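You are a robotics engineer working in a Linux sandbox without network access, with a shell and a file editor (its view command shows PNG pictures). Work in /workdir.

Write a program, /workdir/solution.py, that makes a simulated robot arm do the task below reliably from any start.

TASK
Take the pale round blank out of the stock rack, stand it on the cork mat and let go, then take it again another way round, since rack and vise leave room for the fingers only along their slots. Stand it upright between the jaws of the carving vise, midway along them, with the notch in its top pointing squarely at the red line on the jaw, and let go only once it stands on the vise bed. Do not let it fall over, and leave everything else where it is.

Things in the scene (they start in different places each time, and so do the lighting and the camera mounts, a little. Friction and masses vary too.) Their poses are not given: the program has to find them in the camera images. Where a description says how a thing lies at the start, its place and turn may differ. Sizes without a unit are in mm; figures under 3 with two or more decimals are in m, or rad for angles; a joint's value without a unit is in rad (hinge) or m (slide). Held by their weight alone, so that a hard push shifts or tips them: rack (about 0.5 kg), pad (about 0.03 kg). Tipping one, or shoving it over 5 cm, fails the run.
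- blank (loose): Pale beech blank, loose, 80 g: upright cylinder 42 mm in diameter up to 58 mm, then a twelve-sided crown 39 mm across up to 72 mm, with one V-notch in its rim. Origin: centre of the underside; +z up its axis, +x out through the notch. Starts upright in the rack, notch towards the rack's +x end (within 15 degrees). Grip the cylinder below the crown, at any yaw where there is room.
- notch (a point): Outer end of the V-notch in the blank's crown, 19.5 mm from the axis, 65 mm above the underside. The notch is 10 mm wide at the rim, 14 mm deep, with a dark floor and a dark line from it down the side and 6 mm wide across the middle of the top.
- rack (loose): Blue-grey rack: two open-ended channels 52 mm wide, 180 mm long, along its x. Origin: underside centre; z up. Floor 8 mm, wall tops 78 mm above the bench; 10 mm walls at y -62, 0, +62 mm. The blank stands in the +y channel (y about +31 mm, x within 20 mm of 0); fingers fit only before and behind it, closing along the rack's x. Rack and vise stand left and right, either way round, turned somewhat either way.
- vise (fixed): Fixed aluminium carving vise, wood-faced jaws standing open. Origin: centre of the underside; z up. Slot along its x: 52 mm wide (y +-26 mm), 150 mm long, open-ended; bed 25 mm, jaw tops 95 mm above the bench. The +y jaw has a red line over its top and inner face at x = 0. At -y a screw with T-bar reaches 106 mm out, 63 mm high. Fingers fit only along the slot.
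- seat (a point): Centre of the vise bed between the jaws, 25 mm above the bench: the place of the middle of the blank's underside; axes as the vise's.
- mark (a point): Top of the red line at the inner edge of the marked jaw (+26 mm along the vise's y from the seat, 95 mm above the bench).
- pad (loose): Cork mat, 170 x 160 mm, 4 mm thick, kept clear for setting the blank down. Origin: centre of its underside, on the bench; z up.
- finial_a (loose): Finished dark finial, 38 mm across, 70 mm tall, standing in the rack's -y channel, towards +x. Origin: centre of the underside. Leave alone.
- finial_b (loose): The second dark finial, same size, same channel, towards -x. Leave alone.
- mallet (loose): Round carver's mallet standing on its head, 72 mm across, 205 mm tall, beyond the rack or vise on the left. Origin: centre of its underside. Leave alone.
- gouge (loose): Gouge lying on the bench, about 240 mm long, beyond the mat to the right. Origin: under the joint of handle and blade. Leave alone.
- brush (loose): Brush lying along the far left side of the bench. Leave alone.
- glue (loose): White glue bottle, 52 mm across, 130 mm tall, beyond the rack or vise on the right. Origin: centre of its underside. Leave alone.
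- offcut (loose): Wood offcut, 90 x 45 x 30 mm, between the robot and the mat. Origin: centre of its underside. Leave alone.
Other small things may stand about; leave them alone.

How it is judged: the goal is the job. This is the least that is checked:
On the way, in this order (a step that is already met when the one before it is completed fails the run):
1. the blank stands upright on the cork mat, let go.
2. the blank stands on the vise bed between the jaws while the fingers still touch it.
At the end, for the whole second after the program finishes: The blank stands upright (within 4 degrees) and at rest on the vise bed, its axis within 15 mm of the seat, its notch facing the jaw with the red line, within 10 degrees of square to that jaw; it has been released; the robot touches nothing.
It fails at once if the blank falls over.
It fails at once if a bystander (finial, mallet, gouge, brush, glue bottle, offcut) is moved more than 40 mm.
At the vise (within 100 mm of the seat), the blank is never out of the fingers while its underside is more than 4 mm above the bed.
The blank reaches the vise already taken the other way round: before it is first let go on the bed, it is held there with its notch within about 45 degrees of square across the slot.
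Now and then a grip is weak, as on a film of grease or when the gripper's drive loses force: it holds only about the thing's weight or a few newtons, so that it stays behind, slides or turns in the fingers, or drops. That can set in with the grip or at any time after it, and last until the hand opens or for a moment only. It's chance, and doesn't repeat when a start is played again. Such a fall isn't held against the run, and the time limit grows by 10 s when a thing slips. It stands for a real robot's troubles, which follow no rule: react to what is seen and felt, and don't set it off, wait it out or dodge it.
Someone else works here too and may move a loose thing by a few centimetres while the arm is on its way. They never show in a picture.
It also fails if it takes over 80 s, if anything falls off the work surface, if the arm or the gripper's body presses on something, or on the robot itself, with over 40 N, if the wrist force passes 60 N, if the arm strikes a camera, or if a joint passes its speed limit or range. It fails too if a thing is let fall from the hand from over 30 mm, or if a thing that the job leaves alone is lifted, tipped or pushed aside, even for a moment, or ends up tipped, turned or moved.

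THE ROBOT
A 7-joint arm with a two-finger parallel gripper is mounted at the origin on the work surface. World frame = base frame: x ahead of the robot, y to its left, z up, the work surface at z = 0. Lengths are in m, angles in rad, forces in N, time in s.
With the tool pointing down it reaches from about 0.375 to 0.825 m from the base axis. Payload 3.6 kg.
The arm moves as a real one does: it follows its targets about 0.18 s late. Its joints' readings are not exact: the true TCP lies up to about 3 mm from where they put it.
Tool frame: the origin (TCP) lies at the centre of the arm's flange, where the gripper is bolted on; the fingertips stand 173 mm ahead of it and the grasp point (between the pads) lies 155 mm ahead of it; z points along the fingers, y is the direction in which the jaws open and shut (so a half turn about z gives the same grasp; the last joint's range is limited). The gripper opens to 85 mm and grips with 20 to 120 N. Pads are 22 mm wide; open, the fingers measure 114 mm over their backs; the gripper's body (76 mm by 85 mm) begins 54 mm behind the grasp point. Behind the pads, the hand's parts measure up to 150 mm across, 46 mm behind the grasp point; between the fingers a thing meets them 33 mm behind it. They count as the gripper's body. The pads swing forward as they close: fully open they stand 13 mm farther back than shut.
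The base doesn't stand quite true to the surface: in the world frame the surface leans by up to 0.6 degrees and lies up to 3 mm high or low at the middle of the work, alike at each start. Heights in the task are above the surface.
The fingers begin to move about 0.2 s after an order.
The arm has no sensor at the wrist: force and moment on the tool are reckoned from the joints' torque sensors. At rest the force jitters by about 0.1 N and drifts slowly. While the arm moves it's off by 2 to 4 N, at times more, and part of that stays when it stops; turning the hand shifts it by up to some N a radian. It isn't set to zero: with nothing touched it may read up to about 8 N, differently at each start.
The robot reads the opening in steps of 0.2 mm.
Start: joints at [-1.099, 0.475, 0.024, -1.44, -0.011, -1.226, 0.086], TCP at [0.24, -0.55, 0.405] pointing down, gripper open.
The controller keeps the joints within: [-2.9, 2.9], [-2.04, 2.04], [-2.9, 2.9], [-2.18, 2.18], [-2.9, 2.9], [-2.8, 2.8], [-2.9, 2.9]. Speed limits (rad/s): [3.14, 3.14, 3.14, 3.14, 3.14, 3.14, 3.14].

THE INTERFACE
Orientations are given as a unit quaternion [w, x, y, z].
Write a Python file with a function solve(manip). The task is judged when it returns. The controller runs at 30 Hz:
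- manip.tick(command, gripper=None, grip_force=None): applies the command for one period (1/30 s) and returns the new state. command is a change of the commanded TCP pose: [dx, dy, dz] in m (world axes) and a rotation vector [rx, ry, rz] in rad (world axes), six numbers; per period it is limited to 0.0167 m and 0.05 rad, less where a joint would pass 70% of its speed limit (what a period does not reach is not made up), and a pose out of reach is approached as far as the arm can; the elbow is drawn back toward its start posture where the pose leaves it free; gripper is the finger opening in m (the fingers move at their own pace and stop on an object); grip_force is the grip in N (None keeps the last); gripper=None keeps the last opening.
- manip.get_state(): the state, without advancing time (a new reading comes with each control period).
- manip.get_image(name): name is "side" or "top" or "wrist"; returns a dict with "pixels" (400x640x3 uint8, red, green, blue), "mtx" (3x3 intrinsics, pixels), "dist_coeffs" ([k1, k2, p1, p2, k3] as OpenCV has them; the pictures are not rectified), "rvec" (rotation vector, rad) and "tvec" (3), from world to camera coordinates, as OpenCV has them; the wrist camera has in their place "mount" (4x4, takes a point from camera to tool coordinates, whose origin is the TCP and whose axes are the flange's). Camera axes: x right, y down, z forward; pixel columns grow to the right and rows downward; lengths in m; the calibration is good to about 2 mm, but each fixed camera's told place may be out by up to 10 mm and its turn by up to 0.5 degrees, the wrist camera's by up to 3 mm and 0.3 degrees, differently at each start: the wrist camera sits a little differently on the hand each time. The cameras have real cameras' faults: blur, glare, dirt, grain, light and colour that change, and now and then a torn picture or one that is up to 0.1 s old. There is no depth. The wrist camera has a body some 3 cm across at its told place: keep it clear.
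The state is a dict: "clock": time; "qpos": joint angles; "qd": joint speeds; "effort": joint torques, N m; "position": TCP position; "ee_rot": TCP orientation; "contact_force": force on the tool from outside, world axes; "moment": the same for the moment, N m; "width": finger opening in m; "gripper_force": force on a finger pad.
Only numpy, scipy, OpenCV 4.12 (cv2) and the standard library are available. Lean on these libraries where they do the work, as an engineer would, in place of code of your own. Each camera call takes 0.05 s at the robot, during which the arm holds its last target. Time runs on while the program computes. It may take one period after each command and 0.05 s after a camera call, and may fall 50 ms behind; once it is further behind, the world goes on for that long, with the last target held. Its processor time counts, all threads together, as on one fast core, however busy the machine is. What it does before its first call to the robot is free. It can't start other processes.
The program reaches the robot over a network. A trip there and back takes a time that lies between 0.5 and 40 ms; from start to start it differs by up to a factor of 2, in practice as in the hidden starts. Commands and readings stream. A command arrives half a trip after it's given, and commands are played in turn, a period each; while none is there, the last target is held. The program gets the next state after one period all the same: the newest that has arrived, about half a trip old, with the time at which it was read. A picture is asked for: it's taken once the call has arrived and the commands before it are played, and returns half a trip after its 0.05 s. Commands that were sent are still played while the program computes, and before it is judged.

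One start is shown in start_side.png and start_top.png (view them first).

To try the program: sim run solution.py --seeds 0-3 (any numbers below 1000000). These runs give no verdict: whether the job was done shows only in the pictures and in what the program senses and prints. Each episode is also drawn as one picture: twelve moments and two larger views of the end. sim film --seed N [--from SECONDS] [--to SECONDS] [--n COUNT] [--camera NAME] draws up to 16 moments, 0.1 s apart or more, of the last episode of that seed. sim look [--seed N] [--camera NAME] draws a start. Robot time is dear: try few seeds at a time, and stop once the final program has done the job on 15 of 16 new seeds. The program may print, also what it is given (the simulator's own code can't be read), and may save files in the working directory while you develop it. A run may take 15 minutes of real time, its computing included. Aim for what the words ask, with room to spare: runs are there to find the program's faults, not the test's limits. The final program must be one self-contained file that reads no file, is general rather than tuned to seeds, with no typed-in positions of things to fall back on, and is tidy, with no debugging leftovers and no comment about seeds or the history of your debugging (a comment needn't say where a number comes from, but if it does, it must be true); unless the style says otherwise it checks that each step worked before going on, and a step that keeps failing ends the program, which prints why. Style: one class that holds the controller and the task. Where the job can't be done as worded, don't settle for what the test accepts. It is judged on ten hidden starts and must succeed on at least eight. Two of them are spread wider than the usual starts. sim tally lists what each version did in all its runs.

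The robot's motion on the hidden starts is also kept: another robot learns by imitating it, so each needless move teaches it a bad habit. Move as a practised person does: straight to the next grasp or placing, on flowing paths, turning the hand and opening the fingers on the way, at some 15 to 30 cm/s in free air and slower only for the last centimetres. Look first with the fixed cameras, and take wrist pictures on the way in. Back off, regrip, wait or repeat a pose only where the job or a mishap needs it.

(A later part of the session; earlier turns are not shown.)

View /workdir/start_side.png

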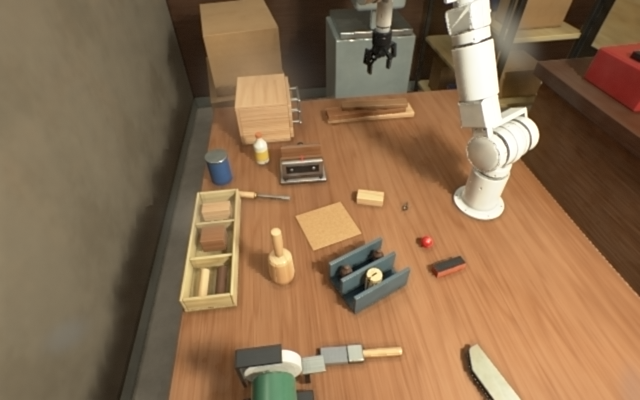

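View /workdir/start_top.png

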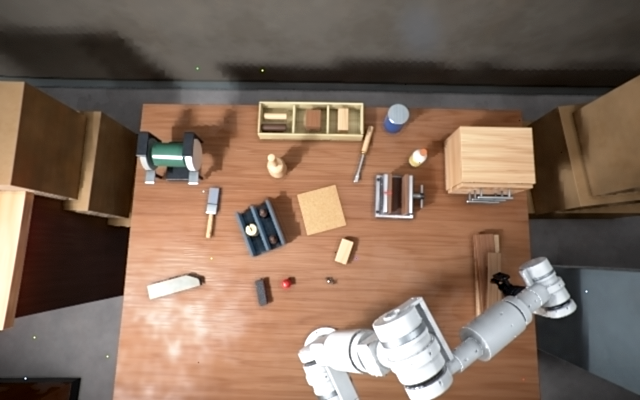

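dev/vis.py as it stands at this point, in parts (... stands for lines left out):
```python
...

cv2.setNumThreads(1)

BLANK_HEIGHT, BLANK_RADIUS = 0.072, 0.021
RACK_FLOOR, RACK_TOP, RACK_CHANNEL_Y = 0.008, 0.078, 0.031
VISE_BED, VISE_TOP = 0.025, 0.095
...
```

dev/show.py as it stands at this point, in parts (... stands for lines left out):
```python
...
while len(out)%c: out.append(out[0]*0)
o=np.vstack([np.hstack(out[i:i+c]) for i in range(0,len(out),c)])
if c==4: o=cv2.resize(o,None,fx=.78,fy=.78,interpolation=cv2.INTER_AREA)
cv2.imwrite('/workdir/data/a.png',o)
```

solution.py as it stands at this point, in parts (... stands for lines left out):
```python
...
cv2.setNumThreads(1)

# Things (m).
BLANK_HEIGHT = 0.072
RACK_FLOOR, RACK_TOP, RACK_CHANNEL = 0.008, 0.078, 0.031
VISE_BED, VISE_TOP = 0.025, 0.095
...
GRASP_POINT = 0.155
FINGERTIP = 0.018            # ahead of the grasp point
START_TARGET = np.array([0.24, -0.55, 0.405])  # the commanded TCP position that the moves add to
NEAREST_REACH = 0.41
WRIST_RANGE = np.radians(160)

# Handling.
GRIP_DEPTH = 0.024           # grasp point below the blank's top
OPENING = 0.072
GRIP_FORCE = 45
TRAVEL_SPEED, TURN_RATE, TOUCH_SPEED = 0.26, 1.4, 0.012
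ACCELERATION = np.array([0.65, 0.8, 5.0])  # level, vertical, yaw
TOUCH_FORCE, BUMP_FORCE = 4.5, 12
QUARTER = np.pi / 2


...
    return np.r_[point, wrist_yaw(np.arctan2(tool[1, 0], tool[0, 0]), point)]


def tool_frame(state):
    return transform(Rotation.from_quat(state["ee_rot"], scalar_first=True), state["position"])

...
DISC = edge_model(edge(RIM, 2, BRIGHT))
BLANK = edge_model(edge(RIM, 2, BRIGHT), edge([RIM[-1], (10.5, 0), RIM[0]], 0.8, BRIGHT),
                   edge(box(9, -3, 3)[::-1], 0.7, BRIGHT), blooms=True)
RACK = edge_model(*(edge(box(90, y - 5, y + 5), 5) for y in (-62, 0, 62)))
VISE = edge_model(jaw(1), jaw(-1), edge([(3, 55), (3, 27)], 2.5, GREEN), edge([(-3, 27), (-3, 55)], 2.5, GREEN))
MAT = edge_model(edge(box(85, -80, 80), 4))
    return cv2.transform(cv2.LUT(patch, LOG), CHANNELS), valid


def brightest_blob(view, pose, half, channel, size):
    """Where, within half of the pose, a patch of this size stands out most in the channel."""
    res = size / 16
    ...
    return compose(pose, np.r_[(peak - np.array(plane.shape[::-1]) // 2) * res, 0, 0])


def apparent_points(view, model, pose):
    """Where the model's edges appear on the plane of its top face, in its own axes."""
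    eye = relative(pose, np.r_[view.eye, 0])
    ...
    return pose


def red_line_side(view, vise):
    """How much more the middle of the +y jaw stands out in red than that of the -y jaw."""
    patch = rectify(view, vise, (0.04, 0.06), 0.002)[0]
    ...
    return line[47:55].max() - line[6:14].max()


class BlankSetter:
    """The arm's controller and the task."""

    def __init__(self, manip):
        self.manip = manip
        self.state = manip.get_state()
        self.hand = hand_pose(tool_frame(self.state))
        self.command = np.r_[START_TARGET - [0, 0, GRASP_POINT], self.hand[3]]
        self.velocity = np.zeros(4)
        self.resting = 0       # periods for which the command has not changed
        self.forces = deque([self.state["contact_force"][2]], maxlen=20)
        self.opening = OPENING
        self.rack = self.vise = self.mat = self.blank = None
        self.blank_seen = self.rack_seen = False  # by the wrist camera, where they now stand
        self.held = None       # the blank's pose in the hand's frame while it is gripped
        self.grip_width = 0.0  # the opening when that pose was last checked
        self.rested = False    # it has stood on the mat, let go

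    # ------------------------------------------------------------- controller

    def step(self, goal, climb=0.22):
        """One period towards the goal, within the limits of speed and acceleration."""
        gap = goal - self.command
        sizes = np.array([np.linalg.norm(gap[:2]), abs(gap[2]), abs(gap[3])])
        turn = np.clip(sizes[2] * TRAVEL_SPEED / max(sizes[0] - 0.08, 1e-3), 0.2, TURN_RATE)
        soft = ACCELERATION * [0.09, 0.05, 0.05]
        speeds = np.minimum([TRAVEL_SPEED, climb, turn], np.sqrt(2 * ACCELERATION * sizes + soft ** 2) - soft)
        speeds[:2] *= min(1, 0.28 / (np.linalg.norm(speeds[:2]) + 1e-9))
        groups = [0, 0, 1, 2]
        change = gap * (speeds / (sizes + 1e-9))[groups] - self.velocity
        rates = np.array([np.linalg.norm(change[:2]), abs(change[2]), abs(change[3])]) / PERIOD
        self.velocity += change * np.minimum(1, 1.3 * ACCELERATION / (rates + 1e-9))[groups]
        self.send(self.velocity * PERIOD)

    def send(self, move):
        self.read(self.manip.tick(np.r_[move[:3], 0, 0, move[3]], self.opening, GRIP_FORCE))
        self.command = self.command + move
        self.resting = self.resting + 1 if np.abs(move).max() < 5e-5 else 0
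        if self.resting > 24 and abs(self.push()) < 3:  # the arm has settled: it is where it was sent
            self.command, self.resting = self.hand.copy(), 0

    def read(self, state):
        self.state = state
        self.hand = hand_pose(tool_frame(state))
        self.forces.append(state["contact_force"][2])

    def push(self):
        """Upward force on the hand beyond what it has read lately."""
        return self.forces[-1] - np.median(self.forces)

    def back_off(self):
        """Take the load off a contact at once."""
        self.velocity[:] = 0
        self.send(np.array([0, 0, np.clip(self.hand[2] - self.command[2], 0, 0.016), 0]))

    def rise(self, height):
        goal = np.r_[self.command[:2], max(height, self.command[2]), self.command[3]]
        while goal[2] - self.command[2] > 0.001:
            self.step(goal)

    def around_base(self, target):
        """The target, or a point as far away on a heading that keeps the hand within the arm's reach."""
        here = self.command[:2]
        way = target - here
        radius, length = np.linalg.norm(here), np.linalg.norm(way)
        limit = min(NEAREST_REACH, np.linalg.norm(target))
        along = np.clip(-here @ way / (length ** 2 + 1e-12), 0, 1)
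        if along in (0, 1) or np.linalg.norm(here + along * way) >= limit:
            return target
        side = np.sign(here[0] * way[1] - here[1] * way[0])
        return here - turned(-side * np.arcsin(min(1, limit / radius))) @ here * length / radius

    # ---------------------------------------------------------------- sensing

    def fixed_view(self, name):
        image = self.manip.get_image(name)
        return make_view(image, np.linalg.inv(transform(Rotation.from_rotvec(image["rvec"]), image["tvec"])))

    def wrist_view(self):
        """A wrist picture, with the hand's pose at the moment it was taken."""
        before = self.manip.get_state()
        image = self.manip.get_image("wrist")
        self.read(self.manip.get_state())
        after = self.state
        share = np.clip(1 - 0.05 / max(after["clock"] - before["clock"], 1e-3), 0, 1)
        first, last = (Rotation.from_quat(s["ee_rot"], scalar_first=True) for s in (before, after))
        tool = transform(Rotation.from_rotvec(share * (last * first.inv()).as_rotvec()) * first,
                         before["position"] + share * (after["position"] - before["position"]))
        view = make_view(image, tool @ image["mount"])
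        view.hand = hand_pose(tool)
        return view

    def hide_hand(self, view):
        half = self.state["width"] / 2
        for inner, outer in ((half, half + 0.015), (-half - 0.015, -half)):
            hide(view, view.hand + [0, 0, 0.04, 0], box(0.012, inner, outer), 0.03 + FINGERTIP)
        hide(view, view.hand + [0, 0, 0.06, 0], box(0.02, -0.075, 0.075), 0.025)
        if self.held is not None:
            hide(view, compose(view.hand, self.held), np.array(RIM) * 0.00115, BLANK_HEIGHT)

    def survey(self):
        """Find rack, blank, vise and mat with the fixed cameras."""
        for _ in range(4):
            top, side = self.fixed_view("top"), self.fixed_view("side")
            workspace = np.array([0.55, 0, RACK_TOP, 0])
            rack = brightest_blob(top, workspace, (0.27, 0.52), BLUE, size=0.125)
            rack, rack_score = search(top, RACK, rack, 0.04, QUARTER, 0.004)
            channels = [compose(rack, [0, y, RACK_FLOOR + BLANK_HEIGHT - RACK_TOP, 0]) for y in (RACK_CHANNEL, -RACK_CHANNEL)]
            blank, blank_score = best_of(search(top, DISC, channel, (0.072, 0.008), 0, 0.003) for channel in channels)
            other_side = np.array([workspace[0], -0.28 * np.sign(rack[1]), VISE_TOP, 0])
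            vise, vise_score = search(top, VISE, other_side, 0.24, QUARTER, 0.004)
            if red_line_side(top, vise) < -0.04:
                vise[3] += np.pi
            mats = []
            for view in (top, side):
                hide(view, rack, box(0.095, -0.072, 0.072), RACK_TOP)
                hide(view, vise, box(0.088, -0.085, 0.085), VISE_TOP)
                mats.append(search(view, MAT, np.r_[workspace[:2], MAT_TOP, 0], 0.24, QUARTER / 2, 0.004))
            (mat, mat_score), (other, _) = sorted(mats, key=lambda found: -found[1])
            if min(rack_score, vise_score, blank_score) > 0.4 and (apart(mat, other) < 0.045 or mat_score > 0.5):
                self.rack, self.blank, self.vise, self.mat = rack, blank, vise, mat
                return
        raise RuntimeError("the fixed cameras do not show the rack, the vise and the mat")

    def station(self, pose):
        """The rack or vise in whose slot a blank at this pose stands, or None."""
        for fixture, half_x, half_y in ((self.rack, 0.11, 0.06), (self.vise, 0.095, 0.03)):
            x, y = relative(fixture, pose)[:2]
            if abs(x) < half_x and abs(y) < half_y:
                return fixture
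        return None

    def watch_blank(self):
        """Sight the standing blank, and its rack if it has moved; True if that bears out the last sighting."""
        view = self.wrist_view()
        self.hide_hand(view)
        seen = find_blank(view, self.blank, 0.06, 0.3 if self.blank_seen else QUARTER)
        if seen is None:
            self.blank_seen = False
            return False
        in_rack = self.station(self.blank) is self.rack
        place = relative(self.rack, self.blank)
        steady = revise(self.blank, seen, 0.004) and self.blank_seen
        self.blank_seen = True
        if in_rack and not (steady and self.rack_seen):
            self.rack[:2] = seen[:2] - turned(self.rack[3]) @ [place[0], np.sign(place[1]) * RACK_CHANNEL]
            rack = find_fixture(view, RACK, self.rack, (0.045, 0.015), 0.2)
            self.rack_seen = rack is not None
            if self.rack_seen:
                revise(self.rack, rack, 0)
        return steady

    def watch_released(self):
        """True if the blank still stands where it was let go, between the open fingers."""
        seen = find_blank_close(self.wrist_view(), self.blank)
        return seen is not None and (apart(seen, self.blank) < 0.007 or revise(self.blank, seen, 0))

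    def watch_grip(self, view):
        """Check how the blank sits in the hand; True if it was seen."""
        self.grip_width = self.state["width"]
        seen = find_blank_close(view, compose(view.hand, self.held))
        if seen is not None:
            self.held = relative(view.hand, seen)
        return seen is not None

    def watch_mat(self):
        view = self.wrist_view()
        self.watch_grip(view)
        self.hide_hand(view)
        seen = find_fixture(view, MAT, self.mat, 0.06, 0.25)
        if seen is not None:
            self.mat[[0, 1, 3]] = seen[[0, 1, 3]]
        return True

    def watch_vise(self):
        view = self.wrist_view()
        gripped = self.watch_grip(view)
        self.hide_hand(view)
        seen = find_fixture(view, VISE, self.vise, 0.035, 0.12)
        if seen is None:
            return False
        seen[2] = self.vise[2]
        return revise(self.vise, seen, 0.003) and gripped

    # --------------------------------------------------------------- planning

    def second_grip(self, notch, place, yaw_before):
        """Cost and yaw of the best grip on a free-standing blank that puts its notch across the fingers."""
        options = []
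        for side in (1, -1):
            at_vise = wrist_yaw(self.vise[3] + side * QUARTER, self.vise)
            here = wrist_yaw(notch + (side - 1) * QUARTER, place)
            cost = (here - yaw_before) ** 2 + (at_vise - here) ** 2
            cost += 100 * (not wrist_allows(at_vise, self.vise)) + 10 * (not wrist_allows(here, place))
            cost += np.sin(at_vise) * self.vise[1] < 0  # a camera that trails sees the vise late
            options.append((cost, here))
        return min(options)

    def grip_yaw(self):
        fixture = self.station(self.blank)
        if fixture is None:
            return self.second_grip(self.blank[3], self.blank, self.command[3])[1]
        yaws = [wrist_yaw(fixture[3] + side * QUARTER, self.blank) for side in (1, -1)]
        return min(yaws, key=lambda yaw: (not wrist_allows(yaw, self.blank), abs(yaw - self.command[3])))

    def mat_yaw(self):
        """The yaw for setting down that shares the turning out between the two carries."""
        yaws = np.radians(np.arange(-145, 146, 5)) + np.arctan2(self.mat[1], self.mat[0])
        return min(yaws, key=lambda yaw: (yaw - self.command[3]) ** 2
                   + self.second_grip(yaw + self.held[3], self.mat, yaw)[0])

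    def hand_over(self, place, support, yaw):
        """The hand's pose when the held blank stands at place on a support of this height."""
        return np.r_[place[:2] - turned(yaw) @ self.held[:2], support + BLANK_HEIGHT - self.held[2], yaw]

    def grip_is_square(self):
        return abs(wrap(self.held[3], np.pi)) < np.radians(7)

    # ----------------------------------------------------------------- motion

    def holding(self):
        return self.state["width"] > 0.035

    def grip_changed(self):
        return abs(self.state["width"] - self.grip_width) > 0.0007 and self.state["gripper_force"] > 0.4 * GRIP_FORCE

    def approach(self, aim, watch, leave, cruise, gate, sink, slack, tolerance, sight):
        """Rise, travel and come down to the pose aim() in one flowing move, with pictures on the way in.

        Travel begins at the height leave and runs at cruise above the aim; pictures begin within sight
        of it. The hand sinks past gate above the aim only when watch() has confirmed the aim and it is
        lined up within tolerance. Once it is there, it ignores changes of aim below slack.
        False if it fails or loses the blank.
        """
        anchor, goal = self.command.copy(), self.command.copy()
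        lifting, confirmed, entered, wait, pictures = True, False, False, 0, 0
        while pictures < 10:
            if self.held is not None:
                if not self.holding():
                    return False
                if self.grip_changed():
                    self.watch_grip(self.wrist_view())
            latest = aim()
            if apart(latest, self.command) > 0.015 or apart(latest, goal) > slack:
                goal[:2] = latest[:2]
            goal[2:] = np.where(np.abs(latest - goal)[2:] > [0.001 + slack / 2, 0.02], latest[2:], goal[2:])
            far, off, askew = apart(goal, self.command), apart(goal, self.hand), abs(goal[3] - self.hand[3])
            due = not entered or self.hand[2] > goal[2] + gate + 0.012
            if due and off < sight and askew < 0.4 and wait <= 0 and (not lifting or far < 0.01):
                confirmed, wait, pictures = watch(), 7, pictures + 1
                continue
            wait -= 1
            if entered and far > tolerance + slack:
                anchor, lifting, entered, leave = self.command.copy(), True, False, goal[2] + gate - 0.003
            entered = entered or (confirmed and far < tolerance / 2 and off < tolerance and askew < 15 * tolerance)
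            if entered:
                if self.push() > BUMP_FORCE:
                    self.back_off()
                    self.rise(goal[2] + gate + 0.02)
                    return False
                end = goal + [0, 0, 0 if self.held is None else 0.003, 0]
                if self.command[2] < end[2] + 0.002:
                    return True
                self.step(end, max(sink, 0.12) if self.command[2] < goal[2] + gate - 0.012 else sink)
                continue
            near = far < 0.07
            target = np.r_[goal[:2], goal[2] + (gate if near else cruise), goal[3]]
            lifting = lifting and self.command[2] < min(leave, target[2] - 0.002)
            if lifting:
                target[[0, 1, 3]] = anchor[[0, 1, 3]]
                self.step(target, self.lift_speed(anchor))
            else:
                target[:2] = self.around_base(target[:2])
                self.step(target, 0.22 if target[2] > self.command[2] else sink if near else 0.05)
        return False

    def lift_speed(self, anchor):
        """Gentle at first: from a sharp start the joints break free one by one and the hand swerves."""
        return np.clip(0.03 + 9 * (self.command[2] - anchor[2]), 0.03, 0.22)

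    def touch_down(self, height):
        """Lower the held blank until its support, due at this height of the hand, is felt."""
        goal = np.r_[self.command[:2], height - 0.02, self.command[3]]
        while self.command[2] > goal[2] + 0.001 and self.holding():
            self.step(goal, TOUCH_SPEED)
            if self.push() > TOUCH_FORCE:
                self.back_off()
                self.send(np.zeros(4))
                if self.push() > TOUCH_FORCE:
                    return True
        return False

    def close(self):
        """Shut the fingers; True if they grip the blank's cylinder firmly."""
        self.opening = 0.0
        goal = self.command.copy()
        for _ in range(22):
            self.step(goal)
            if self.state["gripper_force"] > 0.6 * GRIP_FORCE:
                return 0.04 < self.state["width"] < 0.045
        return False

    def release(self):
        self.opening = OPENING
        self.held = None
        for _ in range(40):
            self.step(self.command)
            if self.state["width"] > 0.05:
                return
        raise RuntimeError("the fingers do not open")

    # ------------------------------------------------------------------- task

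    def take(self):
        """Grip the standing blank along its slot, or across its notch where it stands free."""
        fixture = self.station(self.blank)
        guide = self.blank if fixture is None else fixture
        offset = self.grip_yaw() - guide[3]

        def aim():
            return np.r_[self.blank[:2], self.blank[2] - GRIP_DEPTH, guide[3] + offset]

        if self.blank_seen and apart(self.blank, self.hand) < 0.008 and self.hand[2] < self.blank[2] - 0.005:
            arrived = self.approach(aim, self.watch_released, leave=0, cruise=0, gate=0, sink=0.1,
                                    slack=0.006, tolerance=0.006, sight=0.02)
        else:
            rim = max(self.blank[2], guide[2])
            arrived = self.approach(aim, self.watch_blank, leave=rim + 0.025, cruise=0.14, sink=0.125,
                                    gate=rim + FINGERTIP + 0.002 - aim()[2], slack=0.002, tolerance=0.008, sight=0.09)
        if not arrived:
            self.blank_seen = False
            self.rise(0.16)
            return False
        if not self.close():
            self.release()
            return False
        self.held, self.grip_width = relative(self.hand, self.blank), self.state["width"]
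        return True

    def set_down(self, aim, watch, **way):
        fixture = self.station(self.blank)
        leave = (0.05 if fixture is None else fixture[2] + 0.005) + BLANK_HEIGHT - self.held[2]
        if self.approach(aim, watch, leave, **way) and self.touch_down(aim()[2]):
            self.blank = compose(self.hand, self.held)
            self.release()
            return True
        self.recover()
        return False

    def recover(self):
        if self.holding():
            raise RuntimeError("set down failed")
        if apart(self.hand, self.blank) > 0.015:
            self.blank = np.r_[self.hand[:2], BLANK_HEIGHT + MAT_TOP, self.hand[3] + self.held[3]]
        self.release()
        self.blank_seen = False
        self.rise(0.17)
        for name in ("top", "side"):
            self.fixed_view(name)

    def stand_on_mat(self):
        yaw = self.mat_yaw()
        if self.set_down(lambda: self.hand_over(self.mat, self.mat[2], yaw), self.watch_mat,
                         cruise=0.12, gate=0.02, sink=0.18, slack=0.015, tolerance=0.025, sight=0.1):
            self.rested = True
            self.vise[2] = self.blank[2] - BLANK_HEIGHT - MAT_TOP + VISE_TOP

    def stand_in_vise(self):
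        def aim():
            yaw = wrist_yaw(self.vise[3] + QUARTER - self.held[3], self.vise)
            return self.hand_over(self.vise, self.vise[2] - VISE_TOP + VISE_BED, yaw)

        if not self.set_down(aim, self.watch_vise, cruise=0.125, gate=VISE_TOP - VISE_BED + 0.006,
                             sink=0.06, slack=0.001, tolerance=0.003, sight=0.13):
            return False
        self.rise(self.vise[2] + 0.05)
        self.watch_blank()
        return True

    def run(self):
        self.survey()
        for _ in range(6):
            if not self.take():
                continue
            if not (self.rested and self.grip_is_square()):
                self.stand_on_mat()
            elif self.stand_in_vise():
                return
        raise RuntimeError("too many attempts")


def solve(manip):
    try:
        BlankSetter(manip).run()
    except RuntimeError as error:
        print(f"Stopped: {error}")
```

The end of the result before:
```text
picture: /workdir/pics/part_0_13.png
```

View /workdir/pics/part_0_13.png

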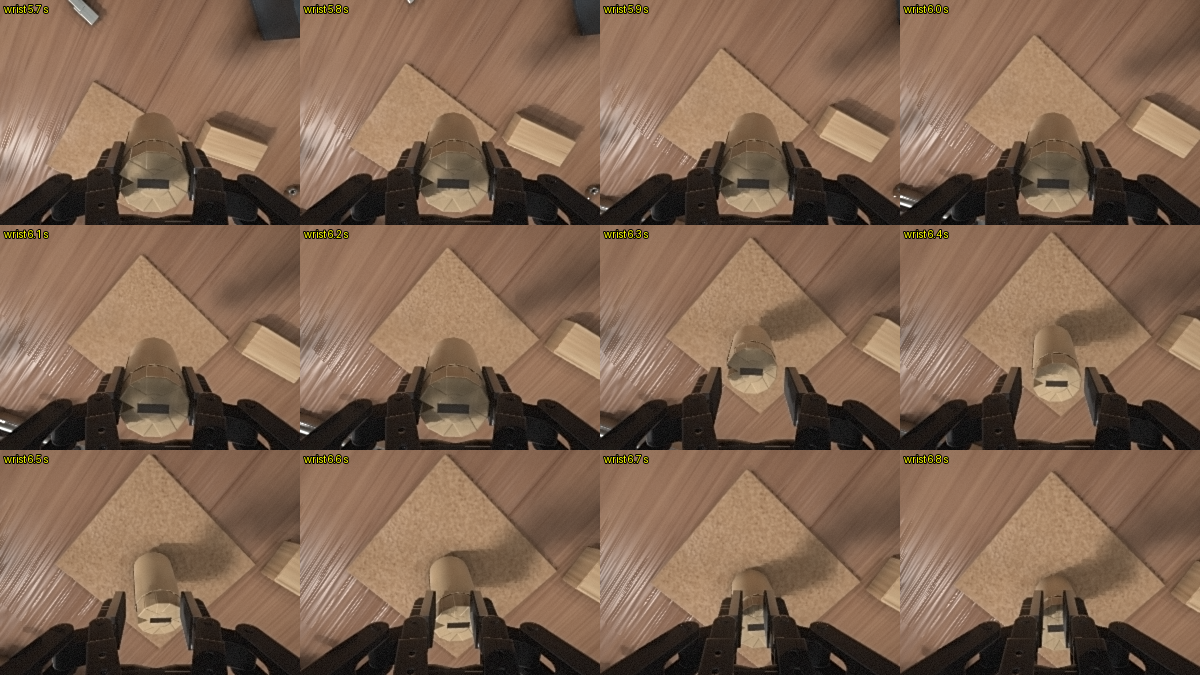

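```bash
cd /workdir; cp solution.py dev/v2.py; python3 - <<'E'
s=open('solution.py').read()
def rep(a,b):
    global s
    assert s.count(a)==1,(s.count(a),a); s=s.replace(a,b)
s=s[:s.index('class BlankSetter')]
rep("BLANK_HEIGHT = 0.072","BLANK_HEIGHT, BLANK_RADIUS = 0.072, 0.021")
rep("NEAREST_REACH = 0.41","REACH = 0.41, 0.79")
rep("GRIP_FORCE = 45\n","GRIP_FORCE, SLIP_FORCE = 45, 12  # with less than SLIP_FORCE on a pad the blank may slide out\n")
rep("QUARTER = np.pi / 2","LOOKOUT = 0.26               # the hand's height when it searches for a dropped blank\nQUARTER = np.pi / 2")
rep('''def tool_frame(state):''','''def tool_at(pose, tilt):
    """The tool frame for a pose of the hand; a positive tilt leans the hand away from its camera."""
    rotation = Rotation.from_euler("ZXY", [pose[3], np.pi, tilt])
    return transform(rotation, pose[:3] - rotation.apply([0, 0, GRASP_POINT]))


def tool_frame(state):''')
rep('''RIM = [''','''def hoop(x, radius, whole):
    """A circle round the lying blank's axis: its outline if whole, else its upper half."""
    angles = np.radians(np.arange(-60, 61, 10))
    ys, zs = radius * np.sin(angles), radius * np.cos(angles)
    return np.vstack([edge([(x, y - np.sign(x)), (x, y + np.sign(x))], 2, ANY, (-z, z if whole else -z))
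                      for y, z in zip(ys, zs)])


RIM = [''')
rep('''RACK = edge_model''','''# The blank on its side; its pose is then that of the middle of its axis, with x towards the crown.
LYING = edge_model(*(edge([(-35, y), (21, y)], 2) for y in (-21, 21)),
                   *(edge([(23, y), (35, y)], 1) for y in (-19.7, 19.7)),
                   hoop(-36, 21, whole=True), hoop(22, 20.5, whole=False), hoop(36, 19.7, whole=True))
RACK = edge_model''')
rep('''def red_line_side''','''def find_lying(view, guess, reach):
    """The blank on its side in a wrist picture, or None."""
    guess, _ = search(view, LYING, guess, reach, QUARTER, 0.0025)
    ways = []
    for flip in (0, np.pi):
        pose, score = search(view, LYING, guess + [0, 0, 0, flip], 0.016, 0.15, 0.0012)
        pose, _, agreed = fit(view, LYING, pose, 0.0006, 0.004)
        ways.append((pose, score + agreed))
    pose, quality = best_of(ways)
    return pose if quality > 1.15 else None


def red_line_side''')
s+='''class BlankSetter:
    """The arm's controller and the task."""

    def __init__(self, manip):
        self.manip = manip
        self.state = manip.get_state()
        self.hand = hand_pose(tool_frame(self.state))
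        self.command = np.r_[START_TARGET - [0, 0, GRASP_POINT], self.hand[3]]
        self.velocity = np.zeros(4)
        self.tilt = self.tilt_rate = 0.0
        self.sent = tool_at(self.command, self.tilt)  # the target that the robot holds
        self.resting = 0                              # periods for which that has not changed
        self.forces = deque([self.state["contact_force"][2]], maxlen=20)
        self.grips = deque([0.0], maxlen=7)
        self.opening = OPENING
        self.rack = self.vise = self.mat = self.blank = None
        self.blank_seen = self.rack_seen = False      # by the wrist camera, where they now stand
        self.held = None                              # the gripped blank's pose in the hand's frame
        self.checked_grip = GRIP_FORCE                # the force on a pad when that was last checked
        self.rested = False                           # the blank has stood on the mat, let go

    # ------------------------------------------------------------- controller

    def step(self, goal, climb=0.22, tilt=0.0):
        """One period towards the goal, within the limits of speed and acceleration."""
        gap = goal - self.command
        sizes = np.array([np.linalg.norm(gap[:2]), abs(gap[2]), abs(gap[3])])
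        turn = np.clip(sizes[2] * TRAVEL_SPEED / max(sizes[0] - 0.08, 1e-3), 0.2, TURN_RATE)
        soft = ACCELERATION * [0.09, 0.05, 0.05]
        speeds = np.minimum([TRAVEL_SPEED, climb, turn], np.sqrt(2 * ACCELERATION * sizes + soft ** 2) - soft)
        speeds[:2] *= min(1, 0.28 / (np.linalg.norm(speeds[:2]) + 1e-9))
        groups = [0, 0, 1, 2]
        change = gap * (speeds / (sizes + 1e-9))[groups] - self.velocity
        rates = np.array([np.linalg.norm(change[:2]), abs(change[2]), abs(change[3])]) / PERIOD
        self.velocity += change * np.minimum(1, 1.3 * ACCELERATION / (rates + 1e-9))[groups]
        self.tilt_rate += np.clip(np.clip(5 * (tilt - self.tilt), -0.7, 0.7) - self.tilt_rate, -0.1, 0.1)
        self.tilt += self.tilt_rate * PERIOD
        self.send(self.velocity * PERIOD)

    def send(self, move):
        self.command = self.command + move
        target = tool_at(self.command, self.tilt)
        delta = np.r_[target[:3, 3] - self.sent[:3, 3],
                      Rotation.from_matrix(target[:3, :3] @ self.sent[:3, :3].T).as_rotvec()]
        self.read(self.manip.tick(delta, self.opening, GRIP_FORCE))
        self.sent = target
        self.resting = self.resting + 1 if np.abs(delta).max() < 1e-4 else 0
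        if self.resting > 26 and abs(self.push()) < 3:  # the arm has settled, so it is at the target it holds
            self.sent, self.resting = tool_frame(self.state), 0

    def read(self, state):
        self.state = state
        self.hand = hand_pose(tool_frame(state))
        self.forces.append(state["contact_force"][2])
        self.grips.append(state["gripper_force"])

    def push(self):
        """Upward force on the hand beyond what it has read lately."""
        return self.forces[-1] - np.median(self.forces)

    def back_off(self):
        """Call off the rest of a descent at once."""
        height = self.hand[2]
        self.velocity[2] = 0
        while self.command[2] < height - 1e-4:
            self.send(np.array([0, 0, min(height - self.command[2], 0.016), 0]))

    def rise(self, height):
        goal = np.r_[self.command[:2], max(height, self.command[2]), self.command[3]]
        while goal[2] - self.command[2] > 0.001:
            self.step(goal, tilt=self.tilt)

    def move(self, goal, climb=0.22, tilt=0.0):
        """Go to the goal and come to rest there."""
        for _ in range(300):
            self.step(np.r_[self.around_base(goal[:2]), goal[2:]], climb, tilt)
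            if self.push() > BUMP_FORCE:
                self.back_off()
                raise RuntimeError("the hand has run into something")
            error = np.linalg.inv(tool_at(goal, tilt)) @ tool_frame(self.state)
            if np.linalg.norm(error[:3, 3]) < 0.003 and np.abs(error[:3, :3] - np.eye(3)).max() < 0.015:
                return
        raise RuntimeError("the arm cannot reach the pose it needs")

    def around_base(self, target):
        """The target, or a point as far away on a heading that keeps the hand within the arm's reach."""
        here = self.command[:2]
        way = target - here
        radius, length = np.linalg.norm(here), np.linalg.norm(way)
        limit = min(REACH[0], np.linalg.norm(target))
        along = np.clip(-here @ way / (length ** 2 + 1e-12), 0, 1)
        if along in (0, 1) or np.linalg.norm(here + along * way) >= limit:
            return target
        side = np.sign(here[0] * way[1] - here[1] * way[0])
        return here - turned(-side * np.arcsin(min(1, limit / radius))) @ here * length / radius

    def close(self):
        """Shut the fingers; True if they grip the blank's cylinder firmly."""
        self.opening, self.checked_grip = 0.0, GRIP_FORCE
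        goal = self.command.copy()
        for _ in range(22):
            self.step(goal, tilt=self.tilt)
            if self.grips[-1] > 0.6 * GRIP_FORCE:
                self.grips.extend([GRIP_FORCE] * self.grips.maxlen)
                return 0.04 < self.state["width"] < 0.043
        return False

    def release(self):
        self.opening, self.held = OPENING, None
        for _ in range(40):
            self.step(self.command, tilt=self.tilt)
            if self.state["width"] > 0.05:
                return
        raise RuntimeError("the fingers do not open")

    def holding(self):
        return self.state["width"] > 0.035 and max(self.grips[-1], self.grips[-2], self.grips[-3]) > 0.5

    # ---------------------------------------------------------------- sensing

    def fixed_view(self, name):
        image = self.manip.get_image(name)
        return make_view(image, np.linalg.inv(transform(Rotation.from_rotvec(image["rvec"]), image["tvec"])))

    def wrist_view(self):
        """A wrist picture, with the hand's pose at the moment it was taken."""
        before = self.manip.get_state()
        image = self.manip.get_image("wrist")
        self.read(self.manip.get_state())
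        after = self.state
        share = np.clip(1 - 0.05 / max(after["clock"] - before["clock"], 1e-3), 0, 1)
        first, last = (Rotation.from_quat(state["ee_rot"], scalar_first=True) for state in (before, after))
        tool = transform(Rotation.from_rotvec(share * (last * first.inv()).as_rotvec()) * first,
                         before["position"] + share * (after["position"] - before["position"]))
        view = make_view(image, tool @ image["mount"])
        view.hand = hand_pose(tool)
        return view

    def hide_hand(self, view):
        """Mark the fingers, and the blank if they hold it, as blocking the view."""
        half = self.state["width"] / 2
        for inner, outer in ((half, half + 0.015), (-half - 0.015, -half)):
            hide(view, view.hand + [0, 0, 0.04, 0], box(0.012, inner, outer), 0.03 + FINGERTIP)
        hide(view, view.hand + [0, 0, 0.06, 0], box(0.02, -0.075, 0.075), 0.025)
        if self.held is not None:
            hide(view, compose(view.hand, self.held), np.array(RIM) * 0.00115, BLANK_HEIGHT)
        return view

    def survey(self):
        """Find rack, blank, vise and mat with the fixed cameras, searching all that the arm can reach."""
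        workspace = np.array([0.55, 0, RACK_TOP, 0])
        for _ in range(4):
            top, side = self.fixed_view("top"), self.fixed_view("side")
            rack, rack_score = search(top, RACK, bluest_patch(top, workspace, (0.27, 0.52)), 0.04, QUARTER, 0.004)
            channels = [compose(rack, [0, y, RACK_FLOOR + BLANK_HEIGHT - RACK_TOP, 0])
                        for y in (RACK_CHANNEL, -RACK_CHANNEL)]
            blank, blank_score = best_of(search(top, DISC, at, (0.072, 0.008), 0, 0.003) for at in channels)
            other_half = np.array([workspace[0], -0.28 * np.sign(rack[1]), VISE_TOP, 0])
            vise, vise_score = search(top, VISE, other_half, 0.24, QUARTER, 0.004)
            if red_line_side(top, vise) < -0.04:
                vise[3] += np.pi
            mats = []
            for view in (top, side):
                hide(view, rack, box(0.095, -0.072, 0.072), RACK_TOP)
                hide(view, vise, box(0.088, -0.085, 0.085), VISE_TOP)
                mats.append(search(view, MAT, np.r_[workspace[:2], MAT_TOP, 0], 0.24, QUARTER / 2, 0.004))
            mat, mat_score = best_of(mats)
            mat_sure = mat_score > 0.5 or apart(mats[0][0], mats[1][0]) < 0.045
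            if mat_sure and min(rack_score, vise_score, blank_score) > 0.4:
                self.rack, self.blank, self.vise, self.mat = rack, blank, vise, mat
                return
        raise RuntimeError("the fixed cameras do not show the rack with the blank, the vise and the mat")

    def station(self, pose):
        """The rack or vise in whose slot a blank at this pose stands, or None."""
        for fixture, half_x, half_y in ((self.rack, 0.11, 0.06), (self.vise, 0.095, 0.03)):
            x, y = relative(fixture, pose)[:2]
            if abs(x) < half_x and abs(y) < half_y:
                return fixture
        return None

    def watch_blank(self):
        """Sight the standing blank, and its rack if it has moved; True if that bears out the last sighting."""
        view = self.hide_hand(self.wrist_view())
        seen = find_blank(view, self.blank, 0.06, 0.3 if self.blank_seen else QUARTER)
        if seen is None:
            self.blank_seen = False
            return False
        in_rack = self.station(self.blank) is self.rack
        place = relative(self.rack, self.blank)
        steady = revise(self.blank, seen, 0.004) and self.blank_seen
        self.blank_seen = True
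        if in_rack and not (steady and self.rack_seen):
            self.rack[:2] = seen[:2] - turned(self.rack[3]) @ [place[0], np.sign(place[1]) * RACK_CHANNEL]
            rack = find_fixture(view, RACK, self.rack, (0.06, 0.015), 0.2)
            self.rack_seen = rack is not None
            if self.rack_seen:
                revise(self.rack, rack, 0)
        return steady

    def watch_released(self):
        """True if the blank still stands where it was let go, between the open fingers."""
        seen = find_blank_close(self.wrist_view(), self.blank)
        if seen is None:
            return False
        if apart(seen, self.blank) < 0.007 and abs(seen[2] - self.blank[2]) < 0.007:
            return True
        return revise(self.blank, seen, 0)

    def watch_grip(self, view):
        """Check how the blank sits in the hand; True if it was seen."""
        self.checked_grip = self.grips[-1]
        seen = find_blank_close(view, compose(view.hand, self.held))
        if seen is not None:
            self.held = relative(view.hand, seen)
        return seen is not None

    def feel_grip(self):
        """Look at the blank in the hand once the force on the pads has changed and steadied again."""
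        if self.grips[-1] < SLIP_FORCE:
            self.checked_grip = 0.0
        elif abs(self.grips[-1] - self.checked_grip) > 10 and np.ptp(self.grips) < 5:
            self.watch_grip(self.wrist_view())

    def watch_mat(self):
        view = self.wrist_view()
        self.watch_grip(view)
        seen = find_fixture(self.hide_hand(view), MAT, self.mat, 0.06, 0.25)
        if seen is not None:
            self.mat[[0, 1, 3]] = seen[[0, 1, 3]]
        return True  # the mat is wide enough for the blank even if it has been moved unseen

    def watch_vise(self):
        """Sight the vise and the blank in the hand; True if that bears out the last sighting."""
        view = self.wrist_view()
        gripped = self.watch_grip(view)
        seen = find_fixture(self.hide_hand(view), VISE, self.vise, 0.035, 0.12)
        if seen is None:
            return False
        seen[2] = self.vise[2]  # the height felt on the mat is the better one
        return revise(self.vise, seen, 0.003) and gripped

    # --------------------------------------------------------------- planning

    def second_grip(self, notch, place, yaw_before):
        """Cost and yaw of the best grip on a free-standing blank that puts its notch across the fingers."""
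        options = []
        for side in (1, -1):
            at_vise = wrist_yaw(self.vise[3] + side * QUARTER, self.vise)
            here = wrist_yaw(notch + (side - 1) * QUARTER, place)
            cost = (here - yaw_before) ** 2 + (at_vise - here) ** 2
            cost += 100 * (not wrist_allows(at_vise, self.vise)) + 10 * (not wrist_allows(here, place))
            cost += np.sin(at_vise) * self.vise[1] < 0  # a camera that trails the hand sees the vise late
            options.append((cost, here))
        return min(options)

    def nearest_yaw(self, yaw, place):
        """Of this yaw and the opposite one, which grip alike, the nearer that the wrist allows."""
        yaws = [wrist_yaw(yaw + flip, place) for flip in (0, np.pi)]
        return min(yaws, key=lambda option: (not wrist_allows(option, place), abs(option - self.command[3])))

    def mat_yaw(self):
        """The yaw for setting down that shares the turning out between the two carries."""
        yaws = np.radians(np.arange(-145, 146, 5)) + np.arctan2(self.mat[1], self.mat[0])
        return min(yaws, key=lambda yaw: (yaw - self.command[3]) ** 2
                   + self.second_grip(yaw + self.held[3], self.mat, yaw)[0])

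    def hand_over(self, place, support, yaw):
        """The hand's pose when the held blank stands at place on a support of this height."""
        return np.r_[place[:2] - turned(yaw) @ self.held[:2], support + BLANK_HEIGHT - self.held[2], yaw]

    def grip_suits_vise(self):
        """True if the notch lies across the fingers and these still have a good hold of the cylinder."""
        return abs(wrap(self.held[3], np.pi)) < np.radians(7) and self.held[2] > 0.005

    # ----------------------------------------------------------------- motion

    def approach(self, aim, watch, leave, cruise, gate, sink, slack, tolerance, sight):
        """Rise, travel and come down to the pose aim() in one flowing move, with pictures on the way in.

        Travel begins at the height leave() and runs at cruise above the aim; pictures begin within sight
        of it. The hand sinks past gate above the aim only when watch() has confirmed the aim and it is
        lined up within tolerance. Once it is there, it ignores changes of aim below slack.
        False if the aim is withdrawn or never confirmed, the grip fails or something is in the way.
        """
        anchor, goal = self.command.copy(), self.command.copy()
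        lifting, confirmed, entered, wait, pictures = True, False, False, 0, 0
        for _ in range(400):
            slipping = self.held is not None and self.grips[-1] < SLIP_FORCE
            if self.held is not None:
                if not self.holding() or (slipping and lifting and self.command[2] > anchor[2] + 0.003):
                    return False
                self.feel_grip()
            latest = aim()
            if latest is None or pictures > 9:
                return False
            if apart(latest, self.command) > 0.015 or apart(latest, goal) > slack:
                goal[:2] = latest[:2]
            goal[2:] = np.where(np.abs(latest - goal)[2:] > [0.001 + slack / 2, 0.02], latest[2:], goal[2:])
            far, off, askew = apart(goal, self.command), apart(goal, self.hand), abs(goal[3] - self.hand[3])
            above = self.command[2] - goal[2]

            wanted = (not confirmed and not entered) or self.hand[2] > goal[2] + gate + 0.012
            if wanted and wait <= 0 and off < sight and askew < 0.4 and (not lifting or far < 0.01):
                confirmed, wait, pictures = watch(), 7, pictures + 1
                continue
            wait -= 1

            if entered and far > tolerance + slack:  # the aim has moved: come out and line up again
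                anchor, lifting, entered = self.command.copy(), True, False
            entered = entered or (confirmed and far < tolerance / 2 and off < tolerance and askew < 15 * tolerance)
            if entered:
                if self.push() > BUMP_FORCE:
                    return False
                target = goal + [0, 0, 0 if self.held is None else 0.003, 0]
                if self.command[2] < target[2] + 0.002:
                    return True
                speed = max(sink, 0.12) if above < gate - 0.012 else sink
            else:
                near = far < 0.07
                target = np.r_[self.around_base(goal[:2]), goal[2] + (gate if near else cruise), goal[3]]
                speed = 0.22 if target[2] > self.command[2] else sink if near else 0.05
                lifting = lifting and self.command[2] < min(leave(), target[2] - 0.002)
                if lifting:  # gently at first: from a sharp start the hand swerves
                    target[[0, 1, 3]] = anchor[[0, 1, 3]]
                    speed = np.clip(0.03 + 9 * (self.command[2] - anchor[2]), 0.03, speed)
            self.step(target, min(speed, 0.04) if slipping and target[2] < self.command[2] else speed)
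        return False

    def touch_down(self, height):
        """Lower the blank until its support, due at this height of the hand, is felt; False if it is not.

        In a weak grip the blank slides up before much is felt, so the camera watches for that.
        """
        goal = np.r_[self.command[:2], height - 0.018, self.command[3]]
        weak = self.held is not None and self.grips[-1] < 0.8 * GRIP_FORCE
        depth, check = self.held[2] if weak else 0, height - 0.002
        while self.command[2] > goal[2] + 0.001 and self.holding():
            self.step(goal, TOUCH_SPEED, self.tilt)
            if self.push() > TOUCH_FORCE:
                self.back_off()
                self.send(np.zeros(4))
                if self.push() > TOUCH_FORCE:
                    if weak:
                        self.watch_grip(self.wrist_view())
                    return True
            elif weak and self.hand[2] < check:
                check -= 0.002
                if self.watch_grip(self.wrist_view()) and self.held[2] > depth + 0.0025:
                    self.back_off()
                    return True
        return False

    def leave_height(self):
        """How high the hand must be before it may travel from where it is."""
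        fixture = self.station(self.hand)
        if self.held is None:
            return (BLANK_HEIGHT + MAT_TOP if fixture is None else fixture[2]) + FINGERTIP + 0.007
        return (0.05 if fixture is None else fixture[2] + 0.005) + BLANK_HEIGHT - self.held[2]

    # ------------------------------------------------------------------- task

    def take(self):
        """Grip the standing blank along its slot, or across its notch where it stands free."""
        guide = self.station(self.blank)
        if guide is None:
            guide, yaw = self.blank, self.second_grip(self.blank[3], self.blank, self.command[3])[1]
        else:
            yaw = self.nearest_yaw(guide[3] + QUARTER, self.blank)
        offset = yaw - guide[3]

        def aim():
            return np.r_[self.blank[:2], self.blank[2] - GRIP_DEPTH, guide[3] + offset]

        if self.blank_seen and apart(self.blank, self.hand) < 0.008 and self.hand[2] < self.blank[2] + 0.01:
            arrived = self.approach(aim, self.watch_released, lambda: 0, cruise=0, gate=0, sink=0.08,
                                    slack=0.006, tolerance=0.006, sight=0.02)
        else:
            gate = max(self.blank[2], guide[2]) + FINGERTIP + 0.002 - aim()[2]
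            arrived = self.approach(aim, self.watch_blank, self.leave_height, cruise=0.14, gate=gate, sink=0.125,
                                    slack=0.002, tolerance=0.008, sight=0.075)
        if not arrived:
            print("The blank is not where it should be, or something is in the way.")
            self.back_off()
            self.seek(self.blank)
        elif self.close():
            self.held = relative(self.hand, self.blank)
        else:
            print("The grip is not firm: taking the blank again.")
            self.release()

    def set_down(self, aim, watch, **way):
        """Carry the blank to aim(), and let go once it stands there; False after a mishap."""
        if not self.approach(aim, watch, self.leave_height, **way) or not self.touch_down(self.command[2] - 0.004):
            self.back_off()
            return False
        self.blank = compose(self.hand, self.held)
        self.release()
        return True

    def stand_on_mat(self):
        yaw = self.mat_yaw()
        if not self.set_down(lambda: self.hand_over(self.mat, MAT_TOP, yaw), self.watch_mat,
                             cruise=0.12, gate=0.02, sink=0.18, slack=0.015, tolerance=0.025, sight=0.1):
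            return False
        self.rested = True
        self.vise[2] = self.blank[2] - BLANK_HEIGHT - MAT_TOP + VISE_TOP
        return True

    def stand_in_vise(self):
        def aim():
            yaw = wrist_yaw(self.vise[3] + QUARTER - self.held[3], self.vise)
            pose = self.hand_over(self.vise, self.vise[2] - VISE_TOP + VISE_BED, yaw)
            return pose if self.grip_suits_vise() else None

        return self.set_down(aim, self.watch_vise, cruise=0.125, gate=VISE_TOP - VISE_BED + 0.006, sink=0.06,
                             slack=0.001, tolerance=0.003, sight=0.13)

    def check_result(self):
        """Draw the hand clear; True if the blank stands at the seat with its notch to the red line."""
        self.rise(self.vise[2] + 0.05)
        for _ in range(3):
            self.watch_blank()
            if self.blank_seen:
                x, y, _, yaw = relative(self.vise, self.blank)
                print(f"The blank stands {1000 * np.hypot(x, y):.1f} mm from the seat, "
                      f"its notch {np.degrees(yaw - QUARTER):.1f} degrees from square.")
                return np.hypot(x, y) < 0.009 and abs(yaw - QUARTER) < np.radians(6)
        return False

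    def run(self):
        self.survey()
        for _ in range(14):
            if self.held is None:
                self.take()
            elif not (self.rested and self.grip_suits_vise()):
                if not self.stand_on_mat():
                    self.recover()
            elif not self.stand_in_vise():
                self.recover()
            elif self.check_result():
                return
        raise RuntimeError("taking or setting down the blank keeps failing")

    # --------------------------------------------------------------- recovery

    def recover(self):
        """After a carry that failed: put the blank back, hold it clear for another try, or find it."""
        at_start = apart(self.hand, self.blank) < 0.012
        if at_start and self.holding():
            print("The grip has weakened: putting the blank back to take it again.")
            self.velocity[:] = 0
            origin, yaw = self.blank, self.command[3]
            if self.set_down(lambda: self.hand_over(origin, origin[2] - BLANK_HEIGHT, yaw),
                             lambda: self.watch_grip(self.wrist_view()),
                             cruise=0, gate=0, sink=0.05, slack=0.006, tolerance=0.008, sight=0.02):
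                return
        if self.holding():
            print("The blank could not be set down: trying again.")
            self.rise(self.leave_height() + 0.02)
            return
        print("The blank has slipped out of the fingers.")
        self.release()
        self.blank_seen = False
        if not at_start:
            self.seek(self.hand)

    def seek(self, spot):
        """Look from above for the blank around a spot, and stand it up if it has fallen over."""
        self.blank_seen = False
        self.rise(0.17)
        for ahead in (0.04, 0.18, -0.1):
            lookout = compose(np.r_[spot[:2], LOOKOUT, self.command[3]], [-ahead, 0, 0, 0])
            lookout[:2] *= np.clip(np.linalg.norm(lookout[:2]), *REACH) / np.linalg.norm(lookout[:2])
            self.move(lookout)
            view = self.hide_hand(self.wrist_view())
            field = compose(np.r_[lookout[:2], 0, lookout[3]], [0.04, 0, 0, 0])
            standing = find_blank(view, field + [0, 0, BLANK_HEIGHT + RACK_FLOOR, 0], (0.1, 0.18), QUARTER)
            if standing is not None:
                self.blank = standing
                return
            lying = find_lying(view, field + [0, 0, BLANK_RADIUS + MAT_TOP / 2, 0], (0.11, 0.2))
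            if lying is not None:
                self.stand_up(lying)
                return
        raise RuntimeError("the blank cannot be found")

    def sight_lying(self, lying, yaw):
        """Hover over the lying blank and return its pose as seen from there."""
        self.move(np.r_[lying[:2], 0.15, yaw])
        for _ in range(3):
            seen = find_lying(self.hide_hand(self.wrist_view()), lying, 0.03)
            if seen is not None:
                return np.r_[seen[:2], lying[2], seen[3]]
        raise RuntimeError("the fallen blank cannot be made out")

    def grip_lying(self, point, tilt):
        self.move(point + [0, 0, 0.05, 0], 0.12, tilt)
        self.move(point, 0.04, tilt)
        for _ in range(3):
            if self.close():
                return
            self.release()
        raise RuntimeError("the fallen blank cannot be gripped")

    def lay_down(self, height):
        self.move(np.r_[self.command[:2], height + 0.008, self.command[3]], 0.12, self.tilt)
        if not self.touch_down(height):
            raise RuntimeError("the fallen blank was lost again")
        self.release()
        self.rise(0.14)

    def stand_up(self, lying):
        """Lay the fallen blank on the mat, then grip it aslant and swing it upright.

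        The hand leans 45 degrees to one side and then to the other, along the line with the most room.
        """
        print("The blank has fallen over: standing it up on the mat.")
        if self.station(lying) is not None:
            raise RuntimeError("the blank lies in a slot, where the fingers cannot get round it")

        def room(yaw):
            reach = [compose(np.r_[self.mat[:3], yaw], [x, 0, 0, 0]) for x in (-0.1, 0.14)]
            return min(apart(point, fixture) for point in reach for fixture in (self.rack, self.vise))

        lying = self.sight_lying(lying, self.command[3])
        yaw = self.nearest_yaw(lying[3], lying)
        above_axis = 0.005
        self.grip_lying(np.r_[lying[:2], lying[2] + above_axis, yaw], 0)
        self.rise(0.16)
        bearing = np.arctan2(self.mat[1], self.mat[0])
        line = max(bearing + np.radians([-120, -105, -90, -75, -60, 60, 75, 90, 105, 120]), key=room)
        laid = np.r_[self.mat[:2], MAT_TOP + BLANK_RADIUS, line + np.pi]
        self.move(np.r_[laid[:2], 0.16, wrist_yaw(laid[3] + yaw - lying[3], laid)])
        self.lay_down(laid[2] + above_axis)

        lying = self.sight_lying(laid, line)
        yaw = wrist_yaw(lying[3] + np.pi, lying)
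        point = compose(lying, [BLANK_HEIGHT / 2 - GRIP_DEPTH, 0, above_axis, 0])
        self.grip_lying(np.r_[point[:3], yaw], QUARTER / 2)
        self.rise(0.08)
        self.move(np.r_[point[:2], 0.08, yaw], tilt=-QUARTER / 2)
        self.lay_down(MAT_TOP + BLANK_HEIGHT - GRIP_DEPTH)
        self.move(np.r_[point[:2], 0.17, yaw])
        self.blank = np.r_[point[:2], MAT_TOP + BLANK_HEIGHT, yaw]
        self.watch_blank()


def solve(manip):
    try:
        BlankSetter(manip).run()
    except RuntimeError as error:
        print(f"Stopped: {error}.")
'''
i=s.index('def brightest_blob'); j=s.index('def apparent_points')
s=s[:i]+'''def bluest_patch(view, pose, half):
    """Where, within half of the pose, a patch the size of the rack stands out most in blue."""
    res = 0.008
    blue = rectify(view, pose, half, res)[0][..., BLUE]
    peak = cv2.minMaxLoc(cv2.blur(blue, (15, 15)) - cv2.blur(blue, (35, 35)))[3]
    return compose(pose, np.r_[(peak - np.array(blue.shape[::-1]) // 2) * res, 0, 0])


'''+s[j:]
open('solution.py','w').write(s)
E
cat > dev/t5.py <<'E'
import sys,pickle,numpy as np,cv2
sys.path.insert(0,'/workdir'); import solution as S
from types import SimpleNamespace as NS
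print(S.tool_at(np.array([.5,0,.03,0]),.78).round(2))
Q=[]
for n in ('search','fit'):
    def w(*a,fn=getattr(S,n),**k): r=fn(*a,**k); Q.append(np.round(r[-1],2).item()); return r
    setattr(S,n,w)
out=[]
for s in (10,11,12,14,15):
    L=pickle.load(open(f'data/drops/run{s}.pkl','rb'))
    _,im,a,b,_=[p for p in L['pics'] if p[0]=='wrist'][-2]
    T=S.tool_frame(b); v=S.make_view(im,T@im['mount']); v.hand=S.hand_pose(T); S.BlankSetter.hide_hand(NS(state=b,held=None),v)
    f=S.compose(np.r_[v.hand[:2],0,v.hand[3]],[.04,0,0,0]); Q.clear()
    st=S.find_blank(v,f+[0,0,.08,0],(.1,.18),S.QUARTER); print(s,'stand',st,Q); Q.clear()
    p=S.find_lying(v,f+[0,0,.023,0],(.11,.2)); print('   lying',p,Q); img=im['pixels'][...,::-1].copy()
    if p is not None:
        for u in S.project(v,np.c_[S.apparent_points(v,S.LYING,p)@S.turned(p[3]).T+p[:2],np.full(len(S.LYING.points),p[2])]): cv2.circle(img,tuple((u+.5).astype(int)),0,(0,255,0),-1)
    out.append(cv2.resize(img[60:260,160:480],None,fx=2,fy=2))
cv2.imwrite('data/a.png',np.hstack(out[:3]))
E
python3 dev/t5.py
```

View /workdir/data/a.png

```text
[[ 0.71  0.    0.7   0.39]
 [ 0.   -1.   -0.    0.  ]
 [ 0.7   0.   -0.71  0.14]
 [ 0.    0.    0.    1.  ]]
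10 stand None [0.57, 0.42, 0.47, 0.59, 0.57]
   lying None [0.39, 0.38, 0.61, 0.42, 0.58]
11 stand None [0.56, 0.52, 0.41, 0.56, 0.5]
   lying [0.56970481 0.09598211 0.02409326 1.05407992] [0.42, 0.41, 0.74, 0.49, 0.87]
12 stand None [0.5, 0.34, 0.35, 0.52, 0.42]
   lying None [0.45, 0.48, 0.55, 0.4, 0.69]
14 stand [ 0.41897211 -0.30517763  0.07710958 -0.95382033] [0.91, 0.94, 0.81, 0.99, 0.85]
   lying None [0.49, 0.3, 0.66, 0.34, 0.65]
15 stand [0.49622866 0.34352043 0.1011026  1.19849186] [0.88, 0.88, 0.77, 0.89, 0.84]
   lying [0.43916606 0.35836815 0.02346826 2.68691387] [0.66, 0.62, 0.63, 0.67, 0.72]
```

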